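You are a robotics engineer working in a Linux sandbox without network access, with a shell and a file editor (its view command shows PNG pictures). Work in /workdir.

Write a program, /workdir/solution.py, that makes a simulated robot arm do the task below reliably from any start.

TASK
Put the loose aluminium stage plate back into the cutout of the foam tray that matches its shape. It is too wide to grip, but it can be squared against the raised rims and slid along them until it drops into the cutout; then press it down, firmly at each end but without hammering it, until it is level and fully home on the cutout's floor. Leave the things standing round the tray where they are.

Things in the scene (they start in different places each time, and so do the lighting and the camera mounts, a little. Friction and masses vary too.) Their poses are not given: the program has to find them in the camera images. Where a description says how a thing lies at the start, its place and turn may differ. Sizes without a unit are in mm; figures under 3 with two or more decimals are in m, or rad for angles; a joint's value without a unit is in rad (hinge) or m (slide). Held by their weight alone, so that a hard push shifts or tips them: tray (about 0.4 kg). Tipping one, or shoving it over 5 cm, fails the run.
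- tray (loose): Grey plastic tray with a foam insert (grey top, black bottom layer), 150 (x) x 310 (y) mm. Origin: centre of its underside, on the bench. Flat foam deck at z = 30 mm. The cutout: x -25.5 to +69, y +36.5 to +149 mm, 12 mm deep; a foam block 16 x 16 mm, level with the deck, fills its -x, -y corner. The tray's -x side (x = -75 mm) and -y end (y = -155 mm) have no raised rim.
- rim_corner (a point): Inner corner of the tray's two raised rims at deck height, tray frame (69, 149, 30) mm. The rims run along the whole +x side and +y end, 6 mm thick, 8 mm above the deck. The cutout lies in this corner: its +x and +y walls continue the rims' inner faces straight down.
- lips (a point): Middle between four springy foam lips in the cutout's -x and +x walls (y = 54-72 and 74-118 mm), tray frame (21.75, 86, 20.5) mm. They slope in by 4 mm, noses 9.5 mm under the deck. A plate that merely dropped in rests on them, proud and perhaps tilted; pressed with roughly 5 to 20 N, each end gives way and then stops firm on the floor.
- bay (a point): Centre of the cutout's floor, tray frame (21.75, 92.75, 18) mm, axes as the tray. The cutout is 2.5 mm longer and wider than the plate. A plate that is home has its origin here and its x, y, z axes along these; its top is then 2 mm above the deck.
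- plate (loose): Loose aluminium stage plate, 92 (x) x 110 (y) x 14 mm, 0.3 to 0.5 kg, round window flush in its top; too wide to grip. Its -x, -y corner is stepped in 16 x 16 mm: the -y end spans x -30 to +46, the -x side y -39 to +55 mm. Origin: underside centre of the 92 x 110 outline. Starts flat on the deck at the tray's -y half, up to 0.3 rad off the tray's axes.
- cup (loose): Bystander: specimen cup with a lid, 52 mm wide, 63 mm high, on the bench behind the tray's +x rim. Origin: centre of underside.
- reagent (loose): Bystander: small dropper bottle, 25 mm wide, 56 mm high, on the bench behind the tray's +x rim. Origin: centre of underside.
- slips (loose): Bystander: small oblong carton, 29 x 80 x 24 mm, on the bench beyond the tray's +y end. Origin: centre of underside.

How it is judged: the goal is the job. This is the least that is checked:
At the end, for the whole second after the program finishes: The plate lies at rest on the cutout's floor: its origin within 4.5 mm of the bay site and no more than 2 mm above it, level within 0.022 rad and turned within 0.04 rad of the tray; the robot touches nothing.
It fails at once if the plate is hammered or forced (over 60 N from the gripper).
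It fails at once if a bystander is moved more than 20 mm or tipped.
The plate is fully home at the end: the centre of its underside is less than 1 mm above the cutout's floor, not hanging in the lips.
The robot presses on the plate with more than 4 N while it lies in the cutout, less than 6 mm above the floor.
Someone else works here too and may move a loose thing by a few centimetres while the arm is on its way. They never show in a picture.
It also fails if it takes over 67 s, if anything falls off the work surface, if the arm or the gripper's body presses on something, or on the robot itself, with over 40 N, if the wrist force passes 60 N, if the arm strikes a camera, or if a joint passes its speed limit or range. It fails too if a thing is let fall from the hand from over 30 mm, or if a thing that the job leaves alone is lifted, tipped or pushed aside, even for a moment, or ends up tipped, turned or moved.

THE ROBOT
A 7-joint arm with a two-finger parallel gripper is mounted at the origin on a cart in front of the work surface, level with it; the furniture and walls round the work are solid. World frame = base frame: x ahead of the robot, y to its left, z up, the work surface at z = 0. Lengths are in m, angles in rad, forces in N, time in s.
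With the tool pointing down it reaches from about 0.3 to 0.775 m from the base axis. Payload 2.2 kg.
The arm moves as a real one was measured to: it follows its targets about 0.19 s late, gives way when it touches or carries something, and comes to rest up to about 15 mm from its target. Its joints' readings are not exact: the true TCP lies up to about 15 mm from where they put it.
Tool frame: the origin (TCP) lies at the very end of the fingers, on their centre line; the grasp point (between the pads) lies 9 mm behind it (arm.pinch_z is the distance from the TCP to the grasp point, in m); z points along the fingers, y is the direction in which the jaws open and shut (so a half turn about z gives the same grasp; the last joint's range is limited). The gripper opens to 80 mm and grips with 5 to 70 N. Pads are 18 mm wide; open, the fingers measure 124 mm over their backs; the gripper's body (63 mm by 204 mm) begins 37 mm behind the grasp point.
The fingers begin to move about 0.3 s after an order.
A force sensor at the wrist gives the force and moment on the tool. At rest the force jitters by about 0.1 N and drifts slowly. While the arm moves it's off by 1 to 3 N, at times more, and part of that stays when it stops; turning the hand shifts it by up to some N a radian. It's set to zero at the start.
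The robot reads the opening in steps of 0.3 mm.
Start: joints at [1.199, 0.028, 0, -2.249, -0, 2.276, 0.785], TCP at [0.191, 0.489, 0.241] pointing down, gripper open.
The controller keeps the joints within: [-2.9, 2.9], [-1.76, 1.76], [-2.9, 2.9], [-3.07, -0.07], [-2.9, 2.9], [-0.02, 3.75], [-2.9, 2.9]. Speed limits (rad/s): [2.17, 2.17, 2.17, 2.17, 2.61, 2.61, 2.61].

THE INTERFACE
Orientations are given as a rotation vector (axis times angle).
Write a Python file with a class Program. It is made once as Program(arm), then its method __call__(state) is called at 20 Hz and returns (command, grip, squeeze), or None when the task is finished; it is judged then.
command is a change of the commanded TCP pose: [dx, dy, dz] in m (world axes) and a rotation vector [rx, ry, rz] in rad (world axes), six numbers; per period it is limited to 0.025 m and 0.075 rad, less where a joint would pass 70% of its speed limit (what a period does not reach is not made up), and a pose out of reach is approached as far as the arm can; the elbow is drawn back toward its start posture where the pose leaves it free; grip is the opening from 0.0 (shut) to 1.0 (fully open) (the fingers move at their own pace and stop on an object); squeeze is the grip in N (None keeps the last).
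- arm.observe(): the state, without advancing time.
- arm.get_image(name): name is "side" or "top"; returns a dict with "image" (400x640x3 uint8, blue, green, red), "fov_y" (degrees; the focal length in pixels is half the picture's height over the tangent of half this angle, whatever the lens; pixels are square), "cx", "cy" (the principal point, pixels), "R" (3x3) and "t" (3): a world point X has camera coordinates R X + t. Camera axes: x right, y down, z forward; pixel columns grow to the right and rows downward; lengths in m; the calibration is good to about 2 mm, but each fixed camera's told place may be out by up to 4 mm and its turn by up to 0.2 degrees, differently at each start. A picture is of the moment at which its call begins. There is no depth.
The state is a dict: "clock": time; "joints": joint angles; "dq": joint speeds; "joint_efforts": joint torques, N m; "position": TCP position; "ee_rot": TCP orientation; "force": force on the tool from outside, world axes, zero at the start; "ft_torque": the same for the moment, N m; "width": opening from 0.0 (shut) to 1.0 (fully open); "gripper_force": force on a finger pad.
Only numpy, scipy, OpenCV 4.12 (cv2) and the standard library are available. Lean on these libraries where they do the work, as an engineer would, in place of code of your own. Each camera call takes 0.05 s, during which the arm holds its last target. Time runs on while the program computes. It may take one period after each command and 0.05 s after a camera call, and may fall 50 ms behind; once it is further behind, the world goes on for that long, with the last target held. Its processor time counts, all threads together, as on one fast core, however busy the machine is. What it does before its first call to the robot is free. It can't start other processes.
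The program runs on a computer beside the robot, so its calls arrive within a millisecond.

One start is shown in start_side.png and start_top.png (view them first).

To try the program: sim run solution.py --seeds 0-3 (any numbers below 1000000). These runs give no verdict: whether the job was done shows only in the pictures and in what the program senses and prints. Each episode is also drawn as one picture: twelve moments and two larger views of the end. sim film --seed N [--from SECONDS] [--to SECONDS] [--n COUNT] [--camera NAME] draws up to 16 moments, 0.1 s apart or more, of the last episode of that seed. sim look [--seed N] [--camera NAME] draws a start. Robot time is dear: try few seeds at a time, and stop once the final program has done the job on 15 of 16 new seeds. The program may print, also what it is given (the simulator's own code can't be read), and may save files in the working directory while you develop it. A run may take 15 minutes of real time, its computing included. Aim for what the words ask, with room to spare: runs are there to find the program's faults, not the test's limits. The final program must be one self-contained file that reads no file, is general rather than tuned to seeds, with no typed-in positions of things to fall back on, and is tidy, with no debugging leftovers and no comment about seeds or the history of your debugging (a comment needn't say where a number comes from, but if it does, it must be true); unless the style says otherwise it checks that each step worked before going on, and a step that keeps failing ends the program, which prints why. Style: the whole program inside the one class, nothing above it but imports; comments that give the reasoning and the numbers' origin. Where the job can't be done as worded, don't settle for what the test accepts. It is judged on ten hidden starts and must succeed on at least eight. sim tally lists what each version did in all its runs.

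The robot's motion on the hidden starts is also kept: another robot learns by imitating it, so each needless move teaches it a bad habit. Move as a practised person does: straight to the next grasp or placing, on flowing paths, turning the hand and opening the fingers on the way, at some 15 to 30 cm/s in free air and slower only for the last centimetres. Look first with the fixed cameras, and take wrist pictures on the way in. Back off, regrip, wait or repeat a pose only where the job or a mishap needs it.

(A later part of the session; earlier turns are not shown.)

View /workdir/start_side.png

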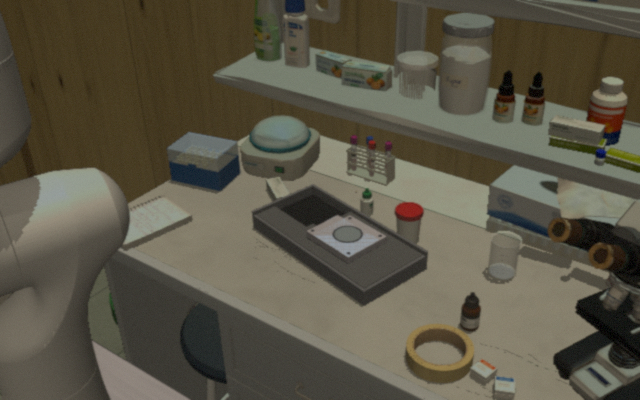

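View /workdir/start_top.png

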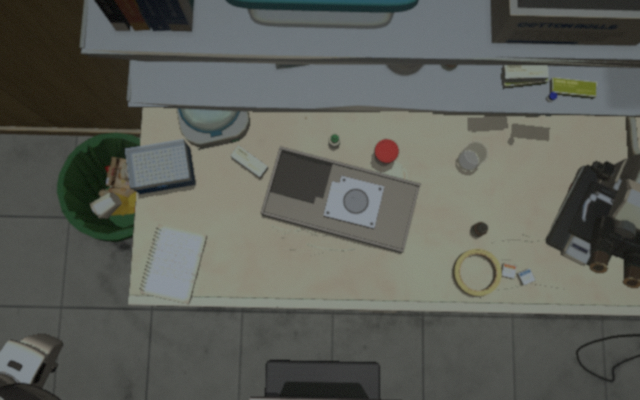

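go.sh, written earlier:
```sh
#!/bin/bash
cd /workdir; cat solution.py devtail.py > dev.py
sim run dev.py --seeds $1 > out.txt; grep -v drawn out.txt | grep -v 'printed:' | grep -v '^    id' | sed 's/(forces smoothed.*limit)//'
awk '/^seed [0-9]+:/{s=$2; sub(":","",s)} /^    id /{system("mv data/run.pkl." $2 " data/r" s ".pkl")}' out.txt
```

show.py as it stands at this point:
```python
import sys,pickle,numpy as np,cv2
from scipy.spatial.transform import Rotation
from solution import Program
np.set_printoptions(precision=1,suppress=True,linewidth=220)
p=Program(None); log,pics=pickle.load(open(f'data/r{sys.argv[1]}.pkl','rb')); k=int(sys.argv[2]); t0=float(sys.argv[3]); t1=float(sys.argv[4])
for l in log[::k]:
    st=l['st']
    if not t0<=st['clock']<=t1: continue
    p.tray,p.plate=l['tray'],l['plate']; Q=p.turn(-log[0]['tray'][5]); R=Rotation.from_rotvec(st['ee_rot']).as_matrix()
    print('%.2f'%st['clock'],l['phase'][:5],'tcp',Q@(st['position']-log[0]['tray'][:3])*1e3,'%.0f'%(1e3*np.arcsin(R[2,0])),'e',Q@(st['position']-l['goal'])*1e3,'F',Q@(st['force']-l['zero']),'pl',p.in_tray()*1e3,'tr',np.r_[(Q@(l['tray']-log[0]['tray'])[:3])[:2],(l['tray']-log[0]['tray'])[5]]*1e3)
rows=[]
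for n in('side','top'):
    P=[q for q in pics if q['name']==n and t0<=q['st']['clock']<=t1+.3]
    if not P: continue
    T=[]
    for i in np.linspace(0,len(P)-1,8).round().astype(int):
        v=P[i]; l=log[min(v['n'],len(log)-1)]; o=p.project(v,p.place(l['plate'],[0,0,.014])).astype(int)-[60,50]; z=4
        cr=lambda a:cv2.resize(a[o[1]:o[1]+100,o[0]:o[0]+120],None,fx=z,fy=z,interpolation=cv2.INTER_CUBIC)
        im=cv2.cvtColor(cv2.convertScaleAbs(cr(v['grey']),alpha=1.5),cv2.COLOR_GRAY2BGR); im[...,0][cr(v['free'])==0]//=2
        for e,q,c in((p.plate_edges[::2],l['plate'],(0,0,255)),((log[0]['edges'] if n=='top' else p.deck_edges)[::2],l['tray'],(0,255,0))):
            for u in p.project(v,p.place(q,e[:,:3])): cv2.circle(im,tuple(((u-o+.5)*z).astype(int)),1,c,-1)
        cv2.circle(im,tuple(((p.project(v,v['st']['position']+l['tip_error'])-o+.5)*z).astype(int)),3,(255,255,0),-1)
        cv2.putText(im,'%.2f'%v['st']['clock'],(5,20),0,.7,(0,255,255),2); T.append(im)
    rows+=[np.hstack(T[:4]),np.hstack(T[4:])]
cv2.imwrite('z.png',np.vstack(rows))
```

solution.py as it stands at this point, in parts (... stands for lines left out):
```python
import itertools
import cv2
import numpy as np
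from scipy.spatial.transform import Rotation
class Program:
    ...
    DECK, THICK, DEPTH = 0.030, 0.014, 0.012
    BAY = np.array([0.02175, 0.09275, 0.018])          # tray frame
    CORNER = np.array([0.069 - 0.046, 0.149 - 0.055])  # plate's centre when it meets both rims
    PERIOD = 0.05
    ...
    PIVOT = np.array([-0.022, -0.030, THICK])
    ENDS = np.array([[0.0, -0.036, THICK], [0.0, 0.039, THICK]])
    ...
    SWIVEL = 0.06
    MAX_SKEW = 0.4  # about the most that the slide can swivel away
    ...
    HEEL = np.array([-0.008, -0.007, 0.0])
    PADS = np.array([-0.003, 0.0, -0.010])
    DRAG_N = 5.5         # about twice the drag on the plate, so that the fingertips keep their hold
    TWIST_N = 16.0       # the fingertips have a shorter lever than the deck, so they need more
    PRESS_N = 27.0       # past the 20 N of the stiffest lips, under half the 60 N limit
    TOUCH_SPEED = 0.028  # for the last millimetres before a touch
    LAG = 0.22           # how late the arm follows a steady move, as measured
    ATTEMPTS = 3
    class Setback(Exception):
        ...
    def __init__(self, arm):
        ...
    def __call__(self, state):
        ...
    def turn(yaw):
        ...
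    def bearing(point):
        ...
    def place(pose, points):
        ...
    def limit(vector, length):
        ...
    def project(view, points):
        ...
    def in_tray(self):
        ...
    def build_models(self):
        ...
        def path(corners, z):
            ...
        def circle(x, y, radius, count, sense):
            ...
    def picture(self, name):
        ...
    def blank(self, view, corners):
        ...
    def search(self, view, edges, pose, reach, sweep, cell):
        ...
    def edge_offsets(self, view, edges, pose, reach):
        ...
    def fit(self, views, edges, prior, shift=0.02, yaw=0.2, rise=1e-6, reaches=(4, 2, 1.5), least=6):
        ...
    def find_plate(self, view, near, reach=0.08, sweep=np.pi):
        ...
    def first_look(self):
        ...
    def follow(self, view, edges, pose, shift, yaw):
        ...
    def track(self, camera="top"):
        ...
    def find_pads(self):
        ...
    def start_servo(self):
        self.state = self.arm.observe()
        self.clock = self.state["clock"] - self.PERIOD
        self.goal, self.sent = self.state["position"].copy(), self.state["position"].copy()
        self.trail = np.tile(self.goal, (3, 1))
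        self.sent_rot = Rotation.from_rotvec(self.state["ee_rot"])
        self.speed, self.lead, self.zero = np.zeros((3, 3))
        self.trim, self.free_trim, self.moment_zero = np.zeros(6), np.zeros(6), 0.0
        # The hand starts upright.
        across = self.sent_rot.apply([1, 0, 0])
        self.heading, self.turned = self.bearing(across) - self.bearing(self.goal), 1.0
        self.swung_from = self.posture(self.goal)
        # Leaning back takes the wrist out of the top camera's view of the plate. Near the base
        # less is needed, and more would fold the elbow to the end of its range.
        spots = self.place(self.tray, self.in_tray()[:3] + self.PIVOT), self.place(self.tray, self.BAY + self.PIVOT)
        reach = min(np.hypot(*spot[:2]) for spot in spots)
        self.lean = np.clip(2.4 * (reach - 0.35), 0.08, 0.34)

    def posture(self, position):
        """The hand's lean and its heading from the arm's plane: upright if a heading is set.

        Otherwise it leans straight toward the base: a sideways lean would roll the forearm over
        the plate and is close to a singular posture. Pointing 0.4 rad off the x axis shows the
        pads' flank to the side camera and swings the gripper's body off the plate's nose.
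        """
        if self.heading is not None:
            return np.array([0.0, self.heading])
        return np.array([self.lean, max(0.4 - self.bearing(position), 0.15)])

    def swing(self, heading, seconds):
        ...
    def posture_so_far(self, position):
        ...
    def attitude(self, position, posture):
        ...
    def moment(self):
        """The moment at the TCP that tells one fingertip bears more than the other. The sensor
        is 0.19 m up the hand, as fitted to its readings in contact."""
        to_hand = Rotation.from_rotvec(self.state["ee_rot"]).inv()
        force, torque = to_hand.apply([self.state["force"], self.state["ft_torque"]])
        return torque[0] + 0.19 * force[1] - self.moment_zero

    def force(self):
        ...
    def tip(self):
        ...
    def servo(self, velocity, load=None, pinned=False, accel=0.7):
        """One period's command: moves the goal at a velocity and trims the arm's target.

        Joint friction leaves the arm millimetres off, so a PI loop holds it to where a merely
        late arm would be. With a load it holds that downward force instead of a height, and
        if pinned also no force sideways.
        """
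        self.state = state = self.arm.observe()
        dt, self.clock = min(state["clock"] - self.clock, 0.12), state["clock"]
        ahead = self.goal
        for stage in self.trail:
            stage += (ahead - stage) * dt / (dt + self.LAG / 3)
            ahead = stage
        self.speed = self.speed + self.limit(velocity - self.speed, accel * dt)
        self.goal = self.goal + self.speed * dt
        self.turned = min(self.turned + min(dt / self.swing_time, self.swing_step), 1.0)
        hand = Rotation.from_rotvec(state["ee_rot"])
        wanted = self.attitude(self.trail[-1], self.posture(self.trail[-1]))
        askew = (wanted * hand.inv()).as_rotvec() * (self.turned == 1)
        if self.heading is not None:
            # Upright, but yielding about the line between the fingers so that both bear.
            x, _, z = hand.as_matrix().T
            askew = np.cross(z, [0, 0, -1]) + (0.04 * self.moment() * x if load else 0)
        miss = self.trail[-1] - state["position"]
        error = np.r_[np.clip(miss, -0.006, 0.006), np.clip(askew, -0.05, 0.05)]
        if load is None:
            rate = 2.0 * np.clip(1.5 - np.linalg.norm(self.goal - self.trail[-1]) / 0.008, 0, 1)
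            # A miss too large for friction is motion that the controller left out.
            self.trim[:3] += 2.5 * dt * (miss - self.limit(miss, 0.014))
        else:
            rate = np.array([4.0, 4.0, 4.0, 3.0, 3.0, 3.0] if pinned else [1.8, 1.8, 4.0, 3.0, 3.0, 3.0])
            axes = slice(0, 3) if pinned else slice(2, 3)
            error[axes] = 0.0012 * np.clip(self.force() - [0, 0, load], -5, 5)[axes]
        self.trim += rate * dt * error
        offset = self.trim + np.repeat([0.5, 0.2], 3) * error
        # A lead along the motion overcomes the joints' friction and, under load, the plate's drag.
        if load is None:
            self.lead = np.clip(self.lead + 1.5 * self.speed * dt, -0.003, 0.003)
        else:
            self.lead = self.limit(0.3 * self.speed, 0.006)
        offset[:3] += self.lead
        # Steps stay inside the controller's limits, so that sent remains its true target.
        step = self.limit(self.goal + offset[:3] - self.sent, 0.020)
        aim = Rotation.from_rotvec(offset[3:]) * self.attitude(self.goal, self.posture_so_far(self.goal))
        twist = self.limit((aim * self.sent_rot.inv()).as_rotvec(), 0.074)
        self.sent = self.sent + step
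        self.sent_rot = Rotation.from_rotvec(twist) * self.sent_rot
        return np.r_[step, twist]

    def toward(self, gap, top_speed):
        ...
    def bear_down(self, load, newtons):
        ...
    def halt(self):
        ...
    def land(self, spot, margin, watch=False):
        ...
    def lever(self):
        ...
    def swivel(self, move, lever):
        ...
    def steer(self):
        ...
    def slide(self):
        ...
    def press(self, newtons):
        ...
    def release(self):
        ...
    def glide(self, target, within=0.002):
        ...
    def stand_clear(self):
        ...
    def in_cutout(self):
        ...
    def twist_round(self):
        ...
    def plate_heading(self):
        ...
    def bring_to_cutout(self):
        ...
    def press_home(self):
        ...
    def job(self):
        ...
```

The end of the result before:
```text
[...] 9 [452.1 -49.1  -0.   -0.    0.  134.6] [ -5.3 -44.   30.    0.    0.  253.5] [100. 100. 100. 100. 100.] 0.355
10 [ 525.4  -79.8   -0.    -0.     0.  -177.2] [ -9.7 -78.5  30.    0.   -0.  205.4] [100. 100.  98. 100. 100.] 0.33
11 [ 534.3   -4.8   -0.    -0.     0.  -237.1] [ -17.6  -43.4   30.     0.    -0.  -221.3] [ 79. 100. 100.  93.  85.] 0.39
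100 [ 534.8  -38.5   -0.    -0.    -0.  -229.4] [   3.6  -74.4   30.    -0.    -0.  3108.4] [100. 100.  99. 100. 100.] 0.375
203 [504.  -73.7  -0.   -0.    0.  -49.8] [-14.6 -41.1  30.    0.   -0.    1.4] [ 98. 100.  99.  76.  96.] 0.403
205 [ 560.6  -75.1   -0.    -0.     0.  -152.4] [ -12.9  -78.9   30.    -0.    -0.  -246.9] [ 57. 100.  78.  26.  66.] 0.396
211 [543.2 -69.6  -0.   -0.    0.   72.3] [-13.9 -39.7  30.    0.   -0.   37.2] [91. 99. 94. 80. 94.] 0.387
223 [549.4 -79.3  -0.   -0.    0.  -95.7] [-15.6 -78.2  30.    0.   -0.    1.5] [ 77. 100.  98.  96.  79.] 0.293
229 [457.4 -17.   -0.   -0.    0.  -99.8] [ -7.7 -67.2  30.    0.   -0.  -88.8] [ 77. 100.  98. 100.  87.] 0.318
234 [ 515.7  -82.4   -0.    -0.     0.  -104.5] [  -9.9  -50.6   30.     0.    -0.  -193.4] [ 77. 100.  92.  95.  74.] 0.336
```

```bash
cd /workdir && python3 - <<'E'
s=open('solution.py').read()
def rep(a,b):
    global s
    assert s.count(a)==1,a
    s=s.replace(a,b)
rep("""        if self.heading is not None:
            # Upright""","""        if load and self.heading is not None:
            # Upright""")
rep("(0.04 * self.moment() * x if load else 0)","0.04 * self.moment() * x")
rep("""        self.swung_from = self.posture(self.goal)
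""","""        self.swung_from, self.swing_time, self.swing_step = self.posture(self.goal), 1.0, 1.0
""")
open('solution.py','w').write(s)
E
cat > tw.py <<'E'
import sys,pickle,numpy as np
from scipy.spatial.transform import Rotation as Ro
from solution import Program
np.set_printoptions(precision=1,suppress=True,linewidth=220)
p=Program(None); log,pics=pickle.load(open(f'data/r{sys.argv[1]}.pkl','rb'))
for l in log[::int(sys.argv[2])]:
    s=l['st']
    if not float(sys.argv[3])<=s['clock']<=float(sys.argv[4]): continue
    p.tray,p.plate,p.state,p.moment_zero=l['tray'],l['plate'],s,l['moment_zero']; Q=p.turn(-l['tray'][5]); R=Ro.from_rotvec(s['ee_rot']).as_matrix()
    print('%.2f'%s['clock'],l['phase'][:5],'u%.2f q7 %.2f w %.2f'%(l['turned'],s['joints'][6],s['width']),Q@(s['position']-l['tray'][:3])*1e3,'e',Q@(s['position']-l['goal'])*1e3,'tilt',R[:2,2]*1e3,'F',Q@(s['force']-l['zero']),'M %.2f Tz %.2f'%(p.moment(),s['ft_torque'][2]),'pl',p.in_tray()[[0,1,5]]*1e3)
E
./go.sh 100; python3 tw.py 100 3 0 12.5; python3 show.py 100 300 2.5 11 >/dev/null
```

View /workdir/z.png

```text
seed 100: ran (26.92 s, 0.12 s of it while the program computed)
  peaks : {'wrist_N': 22.36, 'joint_speed': 0.56}
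    search at 3.33 plate
    search at 3.62 plate
    search at 3.92 plate
    search at 7.97 plate
    Setback: the plate did not turn with the fingertips
    search at 11.78 plate
    search at 15.22 plate
    Setback: the plate did not turn with the fingertips
    search at 18.77 plate
    search at 19.07 plate
    search at 19.38 plate
    search at 21.27 plate
    Setback: the plate did not turn with the fingertips
    Stopped: the plate is still not home after 3 attempts
    VERDICT [ -51.9 -219.     0.6    1.9  -45.4  411.8] 0.52 t 23.6 sidetray [-0.   0.2  1.7]
    tray0 [ 534.8  -38.5 -229.4] plate shift [ 0.7  0.  16.5] moved [-0.  -0.   0.1] end [ -30.1 -126.3  411.8] tiperr [0. 0. 0.] 0.0 maxtrim [2.6 5.4 1.9] depth [] final [0.] q4 -2.50
1 run
0.23 land u0.02 q7 0.79 w 1.00 [-454.3  435.8  242. ] e [-1.7  0.2  0.2] tilt [0.7 1.6] F [-0.   0.1 -0.1] M -0.00 Tz 0.00 pl [   3.6  -74.4 3108.4]
0.38 land u0.06 q7 0.79 w 1.00 [-453.7  435.7  242. ] e [-16.4   2.3   2.9] tilt [0.7 1.6] F [-0.7 -0.  -0. ] M -0.07 Tz 0.01 pl [   3.6  -74.4 3108.4]
0.53 land u0.11 q7 0.77 w 1.00 [-445.   434.   241.4] e [-37.9   5.8   9.3] tilt [0.5 0.4] F [-1.1  0.4  0.1] M -0.11 Tz -0.00 pl [   3.6  -74.4 3108.4]
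0.68 land u0.16 q7 0.73 w 0.88 [-422.3  428.8  237.7] e [-54.3  10.5  16.4] tilt [-1.5 -5.9] F [-0.8  0.5  1. ] M -0.07 Tz -0.00 pl [   3.6  -74.4 3108.4]
0.82 land u0.20 q7 0.64 w 0.85 [-386.1  421.   229.4] e [-56.5  15.8  17.9] tilt [-0.8 -8.2] F [-0.4  1.   0.1] M -0.07 Tz -0.00 pl [   3.6  -74.4 3108.4]
0.97 land u0.25 q7 0.53 w 0.85 [-346.4  409.5  217.8] e [-53.9  20.4  15.8] tilt [  0.8 -11.4] F [ 0.2  0.8 -0.7] M 0.01 Tz 0.00 pl [   3.6  -74.4 3108.4]
1.12 land u0.30 q7 0.40 w 0.85 [-308.7  395.4  207.7] e [-52.1  25.   14.7] tilt [  2.6 -15.3] F [0.5 0.2 0.1] M 0.11 Tz -0.01 pl [   3.6  -74.4 3108.4]
1.27 land u0.34 q7 0.24 w 0.85 [-272.1  378.3  199.5] e [-49.8  29.5  15.3] tilt [  5.  -18.3] F [1.1 0.7 0.9] M 0.20 Tz -0.00 pl [   3.6  -74.4 3108.4]
1.43 land u0.39 q7 0.06 w 0.85 [-237.1  358.1  191. ] e [-47.3  33.4  15.7] tilt [  5.5 -19.2] F [-0.4 -0.2 -0.4] M -0.09 Tz -0.01 pl [   3.6  -74.4 3108.4]
1.57 land u0.43 q7 -0.14 w 0.85 [-204.1  335.3  181.9] e [-44.9  37.1  15.4] tilt [  4.4 -19.3] F [-0.  0.  1.] M -0.01 Tz -0.00 pl [   3.6  -74.4 3108.4]
1.73 land u0.48 q7 -0.34 w 0.85 [-173.1  310.   172.8] e [-42.3  40.8  15.1] tilt [  2.9 -19.3] F [-0.5 -0.2  0.1] M -0.13 Tz -0.00 pl [   3.6  -74.4 3108.4]
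1.88 land u0.53 q7 -0.56 w 0.85 [-144.   282.5  164. ] e [-39.3  44.2  15.2] tilt [  1.4 -19. ] F [-0.1  0.1 -1.2] M -0.03 Tz 0.01 pl [   3.6  -74.4 3108.4]
2.02 land u0.57 q7 -0.78 w 0.85 [-116.9  252.7  155.3] e [-35.8  47.3  15.3] tilt [ -0.1 -18.4] F [1.3 0.6 1.5] M 0.25 Tz 0.01 pl [   3.6  -74.4 3108.4]
2.17 land u0.62 q7 -1.00 w 0.85 [-92.  220.5 146.5] e [-31.9  49.7  15.3] tilt [ -1.4 -18.3] F [ 0.2  1.1 -0.1] M 0.14 Tz 0.01 pl [   3.6  -74.4 3108.4]
2.38 land u0.67 q7 -1.28 w 0.85 [-62.7 174.2 134.7] e [-26.6  51.7  15.3] tilt [ -3.3 -19. ] F [-0.2  0.2  0.1] M 0.03 Tz 0.04 pl [   3.5  -74.4 3109.1]
2.62 land u0.71 q7 -1.52 w 0.85 [-36.8 121.2 121.8] e [-23.5  62.2  17.1] tilt [ -6.3 -17.7] F [0.  1.4 0. ] M 0.18 Tz -0.01 pl [   3.5  -74.4 3108.2]
2.83 land u0.76 q7 -1.70 w 0.85 [-19.3  73.2 110.1] e [-17.6  66.9  17.5] tilt [ -7.5 -16. ] F [1.4 1.7 0.4] M 0.40 Tz 0.03 pl [   3.6  -74.4 3108.3]
3.08 land u0.81 q7 -1.89 w 0.85 [-4.7  9.7 95.2] e [-8.7 58.5 18.3] tilt [-10.6 -14.8] F [0.3 1.  0.3] M 0.13 Tz -0.02 pl [   3.4  -74.1 3108.9]
3.27 land u0.85 q7 -2.04 w 0.85 [ -0.7 -40.8  82. ] e [-4.4 30.1 19.5] tilt [-11.9 -14.5] F [0.3 0.  0.1] M 0.08 Tz 0.02 pl [   3.3  -74.2 3108.2]
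3.52 land u0.90 q7 -2.19 w 0.85 [ -1.2 -73.7  64.8] e [-4.6  0.2  9.8] tilt [-14.5 -11.5] F [0.3 0.1 0.4] M 0.06 Tz -0.00 pl [   3.4  -74.4 3109.1]
3.73 land u0.95 q7 -2.26 w 0.85 [ -2.4 -71.1  57. ] e [-5.8  3.2  7.6] tilt [-13.9  -4.1] F [-0.1  0.5  0.1] M 0.02 Tz 0.02 pl [   3.4  -74.4 3109.1]
3.98 land u0.99 q7 -2.33 w 0.85 [ -2.8 -70.   51.6] e [-6.2  4.4  9.2] tilt [-11.    1.9] F [-0.2  0.5 -0. ] M 0.04 Tz 0.01 pl [   3.5  -74.4 3109.9]
4.22 twist u1.00 q7 -2.36 w 0.85 [ -1.8 -73.2  48.6] e [ 0.2 -0.   0. ] tilt [-7.5  5.3] F [-3.1  1.1  6.8] M 0.39 Tz -0.11 pl [   4.1  -74.3 3124.4]
4.38 twist u1.00 q7 -2.36 w 0.85 [ -1.1 -73.3  48.4] e [ 0.8 -0.2 -0.1] tilt [-4.9  3.2] F [-4.3  1.2  9.6] M 0.47 Tz -0.14 pl [   4.1  -74.3 3124.4]
4.53 twist u1.00 q7 -2.36 w 0.85 [ -0.2 -73.6  48.1] e [ 1.7 -0.5 -0.5] tilt [ 0.3 -3.3] F [-5.2  2.2 15.4] M 0.63 Tz -0.19 pl [   4.1  -74.3 3124.4]
4.67 twist u0.03 q7 -2.35 w 0.85 [ -0.4 -73.5  47.6] e [ 5.3 -0.3 -0.9] tilt [  5.1 -11.4] F [-6.   1.  20.4] M 0.88 Tz -0.22 pl [   4.1  -74.3 3124.4]
4.83 twist u0.08 q7 -2.34 w 0.85 [ -0.6 -73.3  47.5] e [11.  -0.2 -1.1] tilt [ 13.2 -21.3] F [-0.  -0.1 16.8] M -0.68 Tz 0.01 pl [   4.1  -74.3 3124.4]
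4.97 twist u0.12 q7 -2.32 w 0.85 [ -1.6 -73.2  47.5] e [16.1 -0.1 -1.1] tilt [ 22.4 -24.5] F [ 3.   1.3 15.8] M -0.69 Tz -0.06 pl [   4.1  -74.3 3124.4]
5.12 twist u0.17 q7 -2.29 w 0.85 [ -4.  -73.3  47.4] e [18.4 -0.1 -1.2] tilt [ 24.7 -19.1] F [ 5.4  1.2 16.2] M 0.61 Tz 0.24 pl [   4.1  -74.3 3124.4]
5.28 twist u0.22 q7 -2.22 w 0.85 [ -8.  -73.6  47.7] e [16.2 -0.5 -0.9] tilt [ 22.8 -12. ] F [ 5.1  0.4 16.5] M 0.55 Tz 0.25 pl [   4.1  -74.3 3124.4]
5.42 twist u0.26 q7 -2.11 w 0.85 [-11.2 -74.1  47.6] e [13.5 -0.9 -0.9] tilt [ 18.9 -13.6] F [ 3.7  0.4 16.7] M 0.61 Tz 0.24 pl [   4.1  -74.3 3124.4]
5.58 twist u0.31 q7 -1.98 w 0.85 [-13.4 -74.3  47.3] e [11.6 -1.1 -1.2] tilt [ 10.6 -18.7] F [ 2.1 -0.  19.2] M 0.31 Tz 0.27 pl [   4.1  -74.3 3124.4]
5.72 twist u0.35 q7 -1.83 w 0.85 [-18.6 -71.3  47.6] e [ 6.4  1.8 -1. ] tilt [ -5.4 -11.8] F [-0.7  0.6 15.8] M -0.65 Tz 0.13 pl [   4.1  -74.3 3124.4]
5.88 twist u0.40 q7 -1.69 w 0.85 [-22.6 -68.5  47.4] e [ 2.5  4.6 -1.1] tilt [-5.5  4.7] F [ 2.   1.5 16.5] M 0.63 Tz 0.18 pl [   4.1  -74.3 3124.4]
6.03 twist u0.45 q7 -1.53 w 0.85 [-23.1 -73.4  47.5] e [ 2.  -0.3 -1.1] tilt [-4.  8.] F [ 0.6  1.5 16.5] M 0.00 Tz 0.21 pl [   4.1  -74.3 3124.4]
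6.17 twist u0.49 q7 -1.34 w 0.85 [-24.5 -71.5  47.5] e [ 0.5  1.6 -1. ] tilt [-3.4  8.6] F [-3.4  2.7 18.6] M -0.84 Tz 0.27 pl [   4.1  -74.3 3124.4]
6.33 twist u0.54 q7 -1.15 w 0.85 [-25.9 -64.6  47.8] e [-0.8  8.6 -0.7] tilt [ 0.1 15.7] F [ 0.8  4.4 11.4] M -0.59 Tz 0.19 pl [   4.1  -74.3 3124.4]
6.47 twist u0.58 q7 -0.97 w 0.85 [-26.  -64.9  47.7] e [-1.   8.2 -0.8] tilt [ 7.4 16.6] F [ 0.4  4.  13.6] M -0.70 Tz 0.23 pl [   4.1  -74.3 3124.4]
6.62 twist u0.63 q7 -0.78 w 0.85 [-24.3 -68.6  47.3] e [ 0.7  4.5 -1.2] tilt [21.9 10. ] F [ 0.8  3.3 14.7] M -0.66 Tz 0.25 pl [   4.1  -74.3 3124.4]
6.78 twist u0.68 q7 -0.59 w 0.85 [-23.3 -70.9  47.1] e [ 1.8  2.3 -1.4] tilt [29.1  0.6] F [ 1.6  2.9 14.4] M -0.67 Tz 0.25 pl [   4.1  -74.3 3124.4]
6.92 twist u0.72 q7 -0.40 w 0.85 [-22.9 -71.   47. ] e [ 2.2  2.1 -1.5] tilt [31.5 -8.2] F [ 2.7  3.4 15. ] M -0.79 Tz 0.25 pl [   4.1  -74.3 3124.4]
7.08 twist u0.77 q7 -0.21 w 0.85 [-22.9 -71.5  46.9] e [ 2.2  1.6 -1.6] tilt [ 31.2 -17. ] F [ 3.2  2.1 14.6] M -0.60 Tz 0.26 pl [   4.1  -74.3 3124.4]
7.22 twist u0.81 q7 -0.04 w 0.85 [-22.9 -72.7  46.8] e [ 2.2  0.4 -1.7] tilt [ 30.3 -25.3] F [ 3.6  2.8 16.1] M -0.72 Tz 0.27 pl [   4.1  -74.3 3124.4]
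7.38 twist u0.86 q7 0.11 w 0.85 [-22.6 -74.   46.7] e [ 2.5 -0.8 -1.9] tilt [ 29.3 -32.8] F [ 3.5  2.2 15.9] M -0.65 Tz 0.25 pl [   4.1  -74.3 3124.4]
7.53 twist u0.91 q7 0.25 w 0.85 [-21.8 -74.8  46.6] e [ 3.2 -1.7 -1.9] tilt [ 28.2 -38.2] F [ 4.   1.9 16.6] M -0.72 Tz 0.28 pl [   4.1  -74.3 3124.4]
7.67 twist u0.95 q7 0.35 w 0.85 [-21.4 -75.4  46.8] e [ 3.7 -2.3 -1.8] tilt [ 21.6 -36.3] F [ 3.9  0.8 16.6] M -0.68 Tz 0.28 pl [   4.1  -74.3 3124.4]
7.83 twist u1.00 q7 0.43 w 0.85 [-21.9 -76.   47. ] e [ 3.1 -2.8 -1.5] tilt [ 12.4 -30.7] F [ 4.2 -0.1 16.9] M -0.75 Tz 0.28 pl [   4.1  -74.3 3124.4]
8.03 relea u1.00 q7 0.50 w 0.85 [-22.6 -76.2  46.9] e [-0.2 -0.1 -0.1] tilt [  2.8 -31.1] F [ 4.   0.2 16.5] M -0.75 Tz 0.28 pl [ -60.3 -112.9 1580.7]
8.18 relea u1.00 q7 0.53 w 0.85 [-22.4 -76.3  47. ] e [-0.  -0.2 -1.8] tilt [ -1.1 -31.8] F [-0.2 -0.  17.5] M -0.81 Tz 0.09 pl [ -60.3 -112.9 1580.7]
8.32 relea u1.00 q7 0.53 w 0.85 [-21.6 -76.3  47.9] e [ 0.9 -0.3 -8.4] tilt [  3.5 -19.8] F [-0.3 -1.2  2. ] M -0.19 Tz 0.02 pl [ -60.3 -112.9 1580.7]
8.47 glide u1.00 q7 0.54 w 0.85 [-20.4 -75.9  50. ] e [  2.    0.1 -24.3] tilt [  7.9 -11.9] F [-0.9 -0.2 -0.5] M -0.13 Tz -0.00 pl [ -60.3 -112.9 1580.7]
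8.62 glide u1.00 q7 0.57 w 0.85 [-18.5 -74.7  58.5] e [  5.1  -3.2 -41.9] tilt [  6.6 -13.7] F [-1.2 -0.6 -1.1] M -0.08 Tz 0.00 pl [ -60.3 -112.9 1580.7]
8.78 glide u1.00 q7 0.62 w 0.85 [-15.9 -69.7  79.3] e [ 12.6 -16.  -39.6] tilt [  4.2 -11. ] F [-0.5 -0.5 -1.1] M -0.10 Tz -0.02 pl [ -60.3 -112.9 1580.7]
8.93 glide u1.00 q7 0.67 w 0.85 [-15.9 -60.5 105.9] e [ 20.9 -37.3 -22.9] tilt [ 7.3 -6.4] F [-0.7 -0.6  1.3] M -0.14 Tz -0.01 pl [ -60.3 -112.9 1580.7]
9.07 glide u1.00 q7 0.70 w 0.85 [-23.4 -38.8 123.3] e [ 23.1 -51.3 -11.4] tilt [11.9 -0.5] F [-1.2 -1.8  1.3] M 0.03 Tz -0.02 pl [ -60.3 -112.9 1580.7]
9.22 glide u1.00 q7 0.73 w 0.85 [-35.8  -2.3 129.2] e [ 20.4 -50.5 -11.4] tilt [12.1  3.3] F [-1.3 -0.8  0. ] M -0.07 Tz -0.00 pl [ -60.3 -112.9 1580.7]
9.38 glide u1.00 q7 0.76 w 0.85 [-47.7  35.9 133.1] e [ 18.2 -48.1 -13.4] tilt [9.  4.2] F [-1.1  0.2 -0.9] M -0.23 Tz -0.01 pl [ -60.3 -112.9 1580.7]
9.53 glide u1.00 q7 0.78 w 0.85 [-58.4  71.5 139.8] e [ 16.8 -46.6 -12.3] tilt [8.3 6.4] F [-0.8  0.2 -0.7] M -0.24 Tz -0.01 pl [ -60.3 -112.9 1580.7]
9.68 glide u1.00 q7 0.78 w 0.85 [-70.6 105.5 146.9] e [ 11.6 -38.3  -9.4] tilt [9.5 9.9] F [-1.  -0.4 -0.5] M -0.12 Tz 0.00 pl [ -60.3 -112.9 1580.7]
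9.82 glide u1.00 q7 0.79 w 0.85 [-80.5 135.1 152.9] e [  5.6 -23.4  -5.9] tilt [10.3 12.4] F [-1.6 -0.2  0.1] M -0.18 Tz -0.00 pl [ -60.3 -112.9 1580.7]
9.97 glide u1.00 q7 0.79 w 0.85 [-86.2 155.3 157.1] e [ 1.4 -8.2 -2.4] tilt [11.  13.6] F [-1.9  0.7  0.1] M -0.34 Tz 0.00 pl [ -60.3 -112.9 1580.7]
10.18 stand u1.00 q7 0.79 w 0.85 [-88.4 164.6 159.8] e [-0.6  0.3  0.1] tilt [11.9 13.3] F [-1.1  0.  -0. ] M -0.23 Tz -0.00 pl [ -62.  -113.1 1568.2]
10.43 land u0.05 q7 0.79 w 0.85 [-88.9 165.  159.8] e [-5.3 11.1  4.9] tilt [ 9.9 10.8] F [-1.2 -0.3 -0.1] M -0.20 Tz -0.01 pl [ -62.  -113.2 1567.6]
10.57 land u0.13 q7 0.79 w 0.85 [-87.2 160.8 158.5] e [-12.1  29.6  13.9] tilt [7.2 9.4] F [-1.5  0.2  0.5] M -0.22 Tz -0.01 pl [ -62.  -113.2 1567.6]
10.78 land u0.21 q7 0.74 w 0.85 [-76.6 134.3 148.1] e [-15.7  52.4  22.4] tilt [-7.5  1.5] F [-1.5  0.1  0.5] M -0.22 Tz -0.01 pl [ -61.7 -112.7 1567.6]
10.97 land u0.29 q7 0.64 w 0.85 [-60.1  93.5 132.1] e [-7.9 64.9 22.2] tilt [-10.1  -7. ] F [-0.4 -0.   0.8] M -0.19 Tz 0.01 pl [ -62.  -113.1 1567.2]
11.22 land u0.37 q7 0.49 w 0.85 [-51.9  30.  110.6] e [-1.8 68.8 17.8] tilt [-14.4 -16.2] F [-1.2  0.7 -0.2] M -0.30 Tz -0.03 pl [ -62.  -113.2 1567.3]
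11.43 land u0.45 q7 0.32 w 0.85 [-50.9 -22.6  98.5] e [ 3.9 60.5 19.2] tilt [-14.8 -14.8] F [-0.4 -0.5  0.2] M -0.13 Tz 0.02 pl [ -61.7 -112.6 1567.8]
11.68 land u0.53 q7 0.09 w 0.85 [-54.1 -84.4  82.1] e [ 6.6 25.1 21.6] tilt [-13.2 -12.9] F [-0.8 -0.  -0.5] M -0.17 Tz -0.02 pl [ -61.6 -112.7 1567.8]
11.88 land u0.61 q7 -0.10 w 0.85 [ -60.  -113.4   66. ] e [ 1.5 -1.1  9.1] tilt [-15.  -13.7] F [-0.6 -0.3 -0.4] M -0.06 Tz 0.03 pl [ -61.6 -112.7 1567.9]
12.12 land u0.69 q7 -0.29 w 0.85 [ -61.9 -110.1   56.8] e [-0.4  2.7 -0.7] tilt [-15.9  -3. ] F [-0.3  0.7  1.2] M -0.10 Tz -0.02 pl [ -62.2 -113.3 1565.9]
12.32 land u0.77 q7 -0.44 w 0.85 [ -61.8 -108.4   56.5] e [0.1 4.7 2.9] tilt [-15.1  -0.2] F [0.1 0.8 0.4] M -0.06 Tz 0.04 pl [ -61.5 -112.8 1564.8]
```

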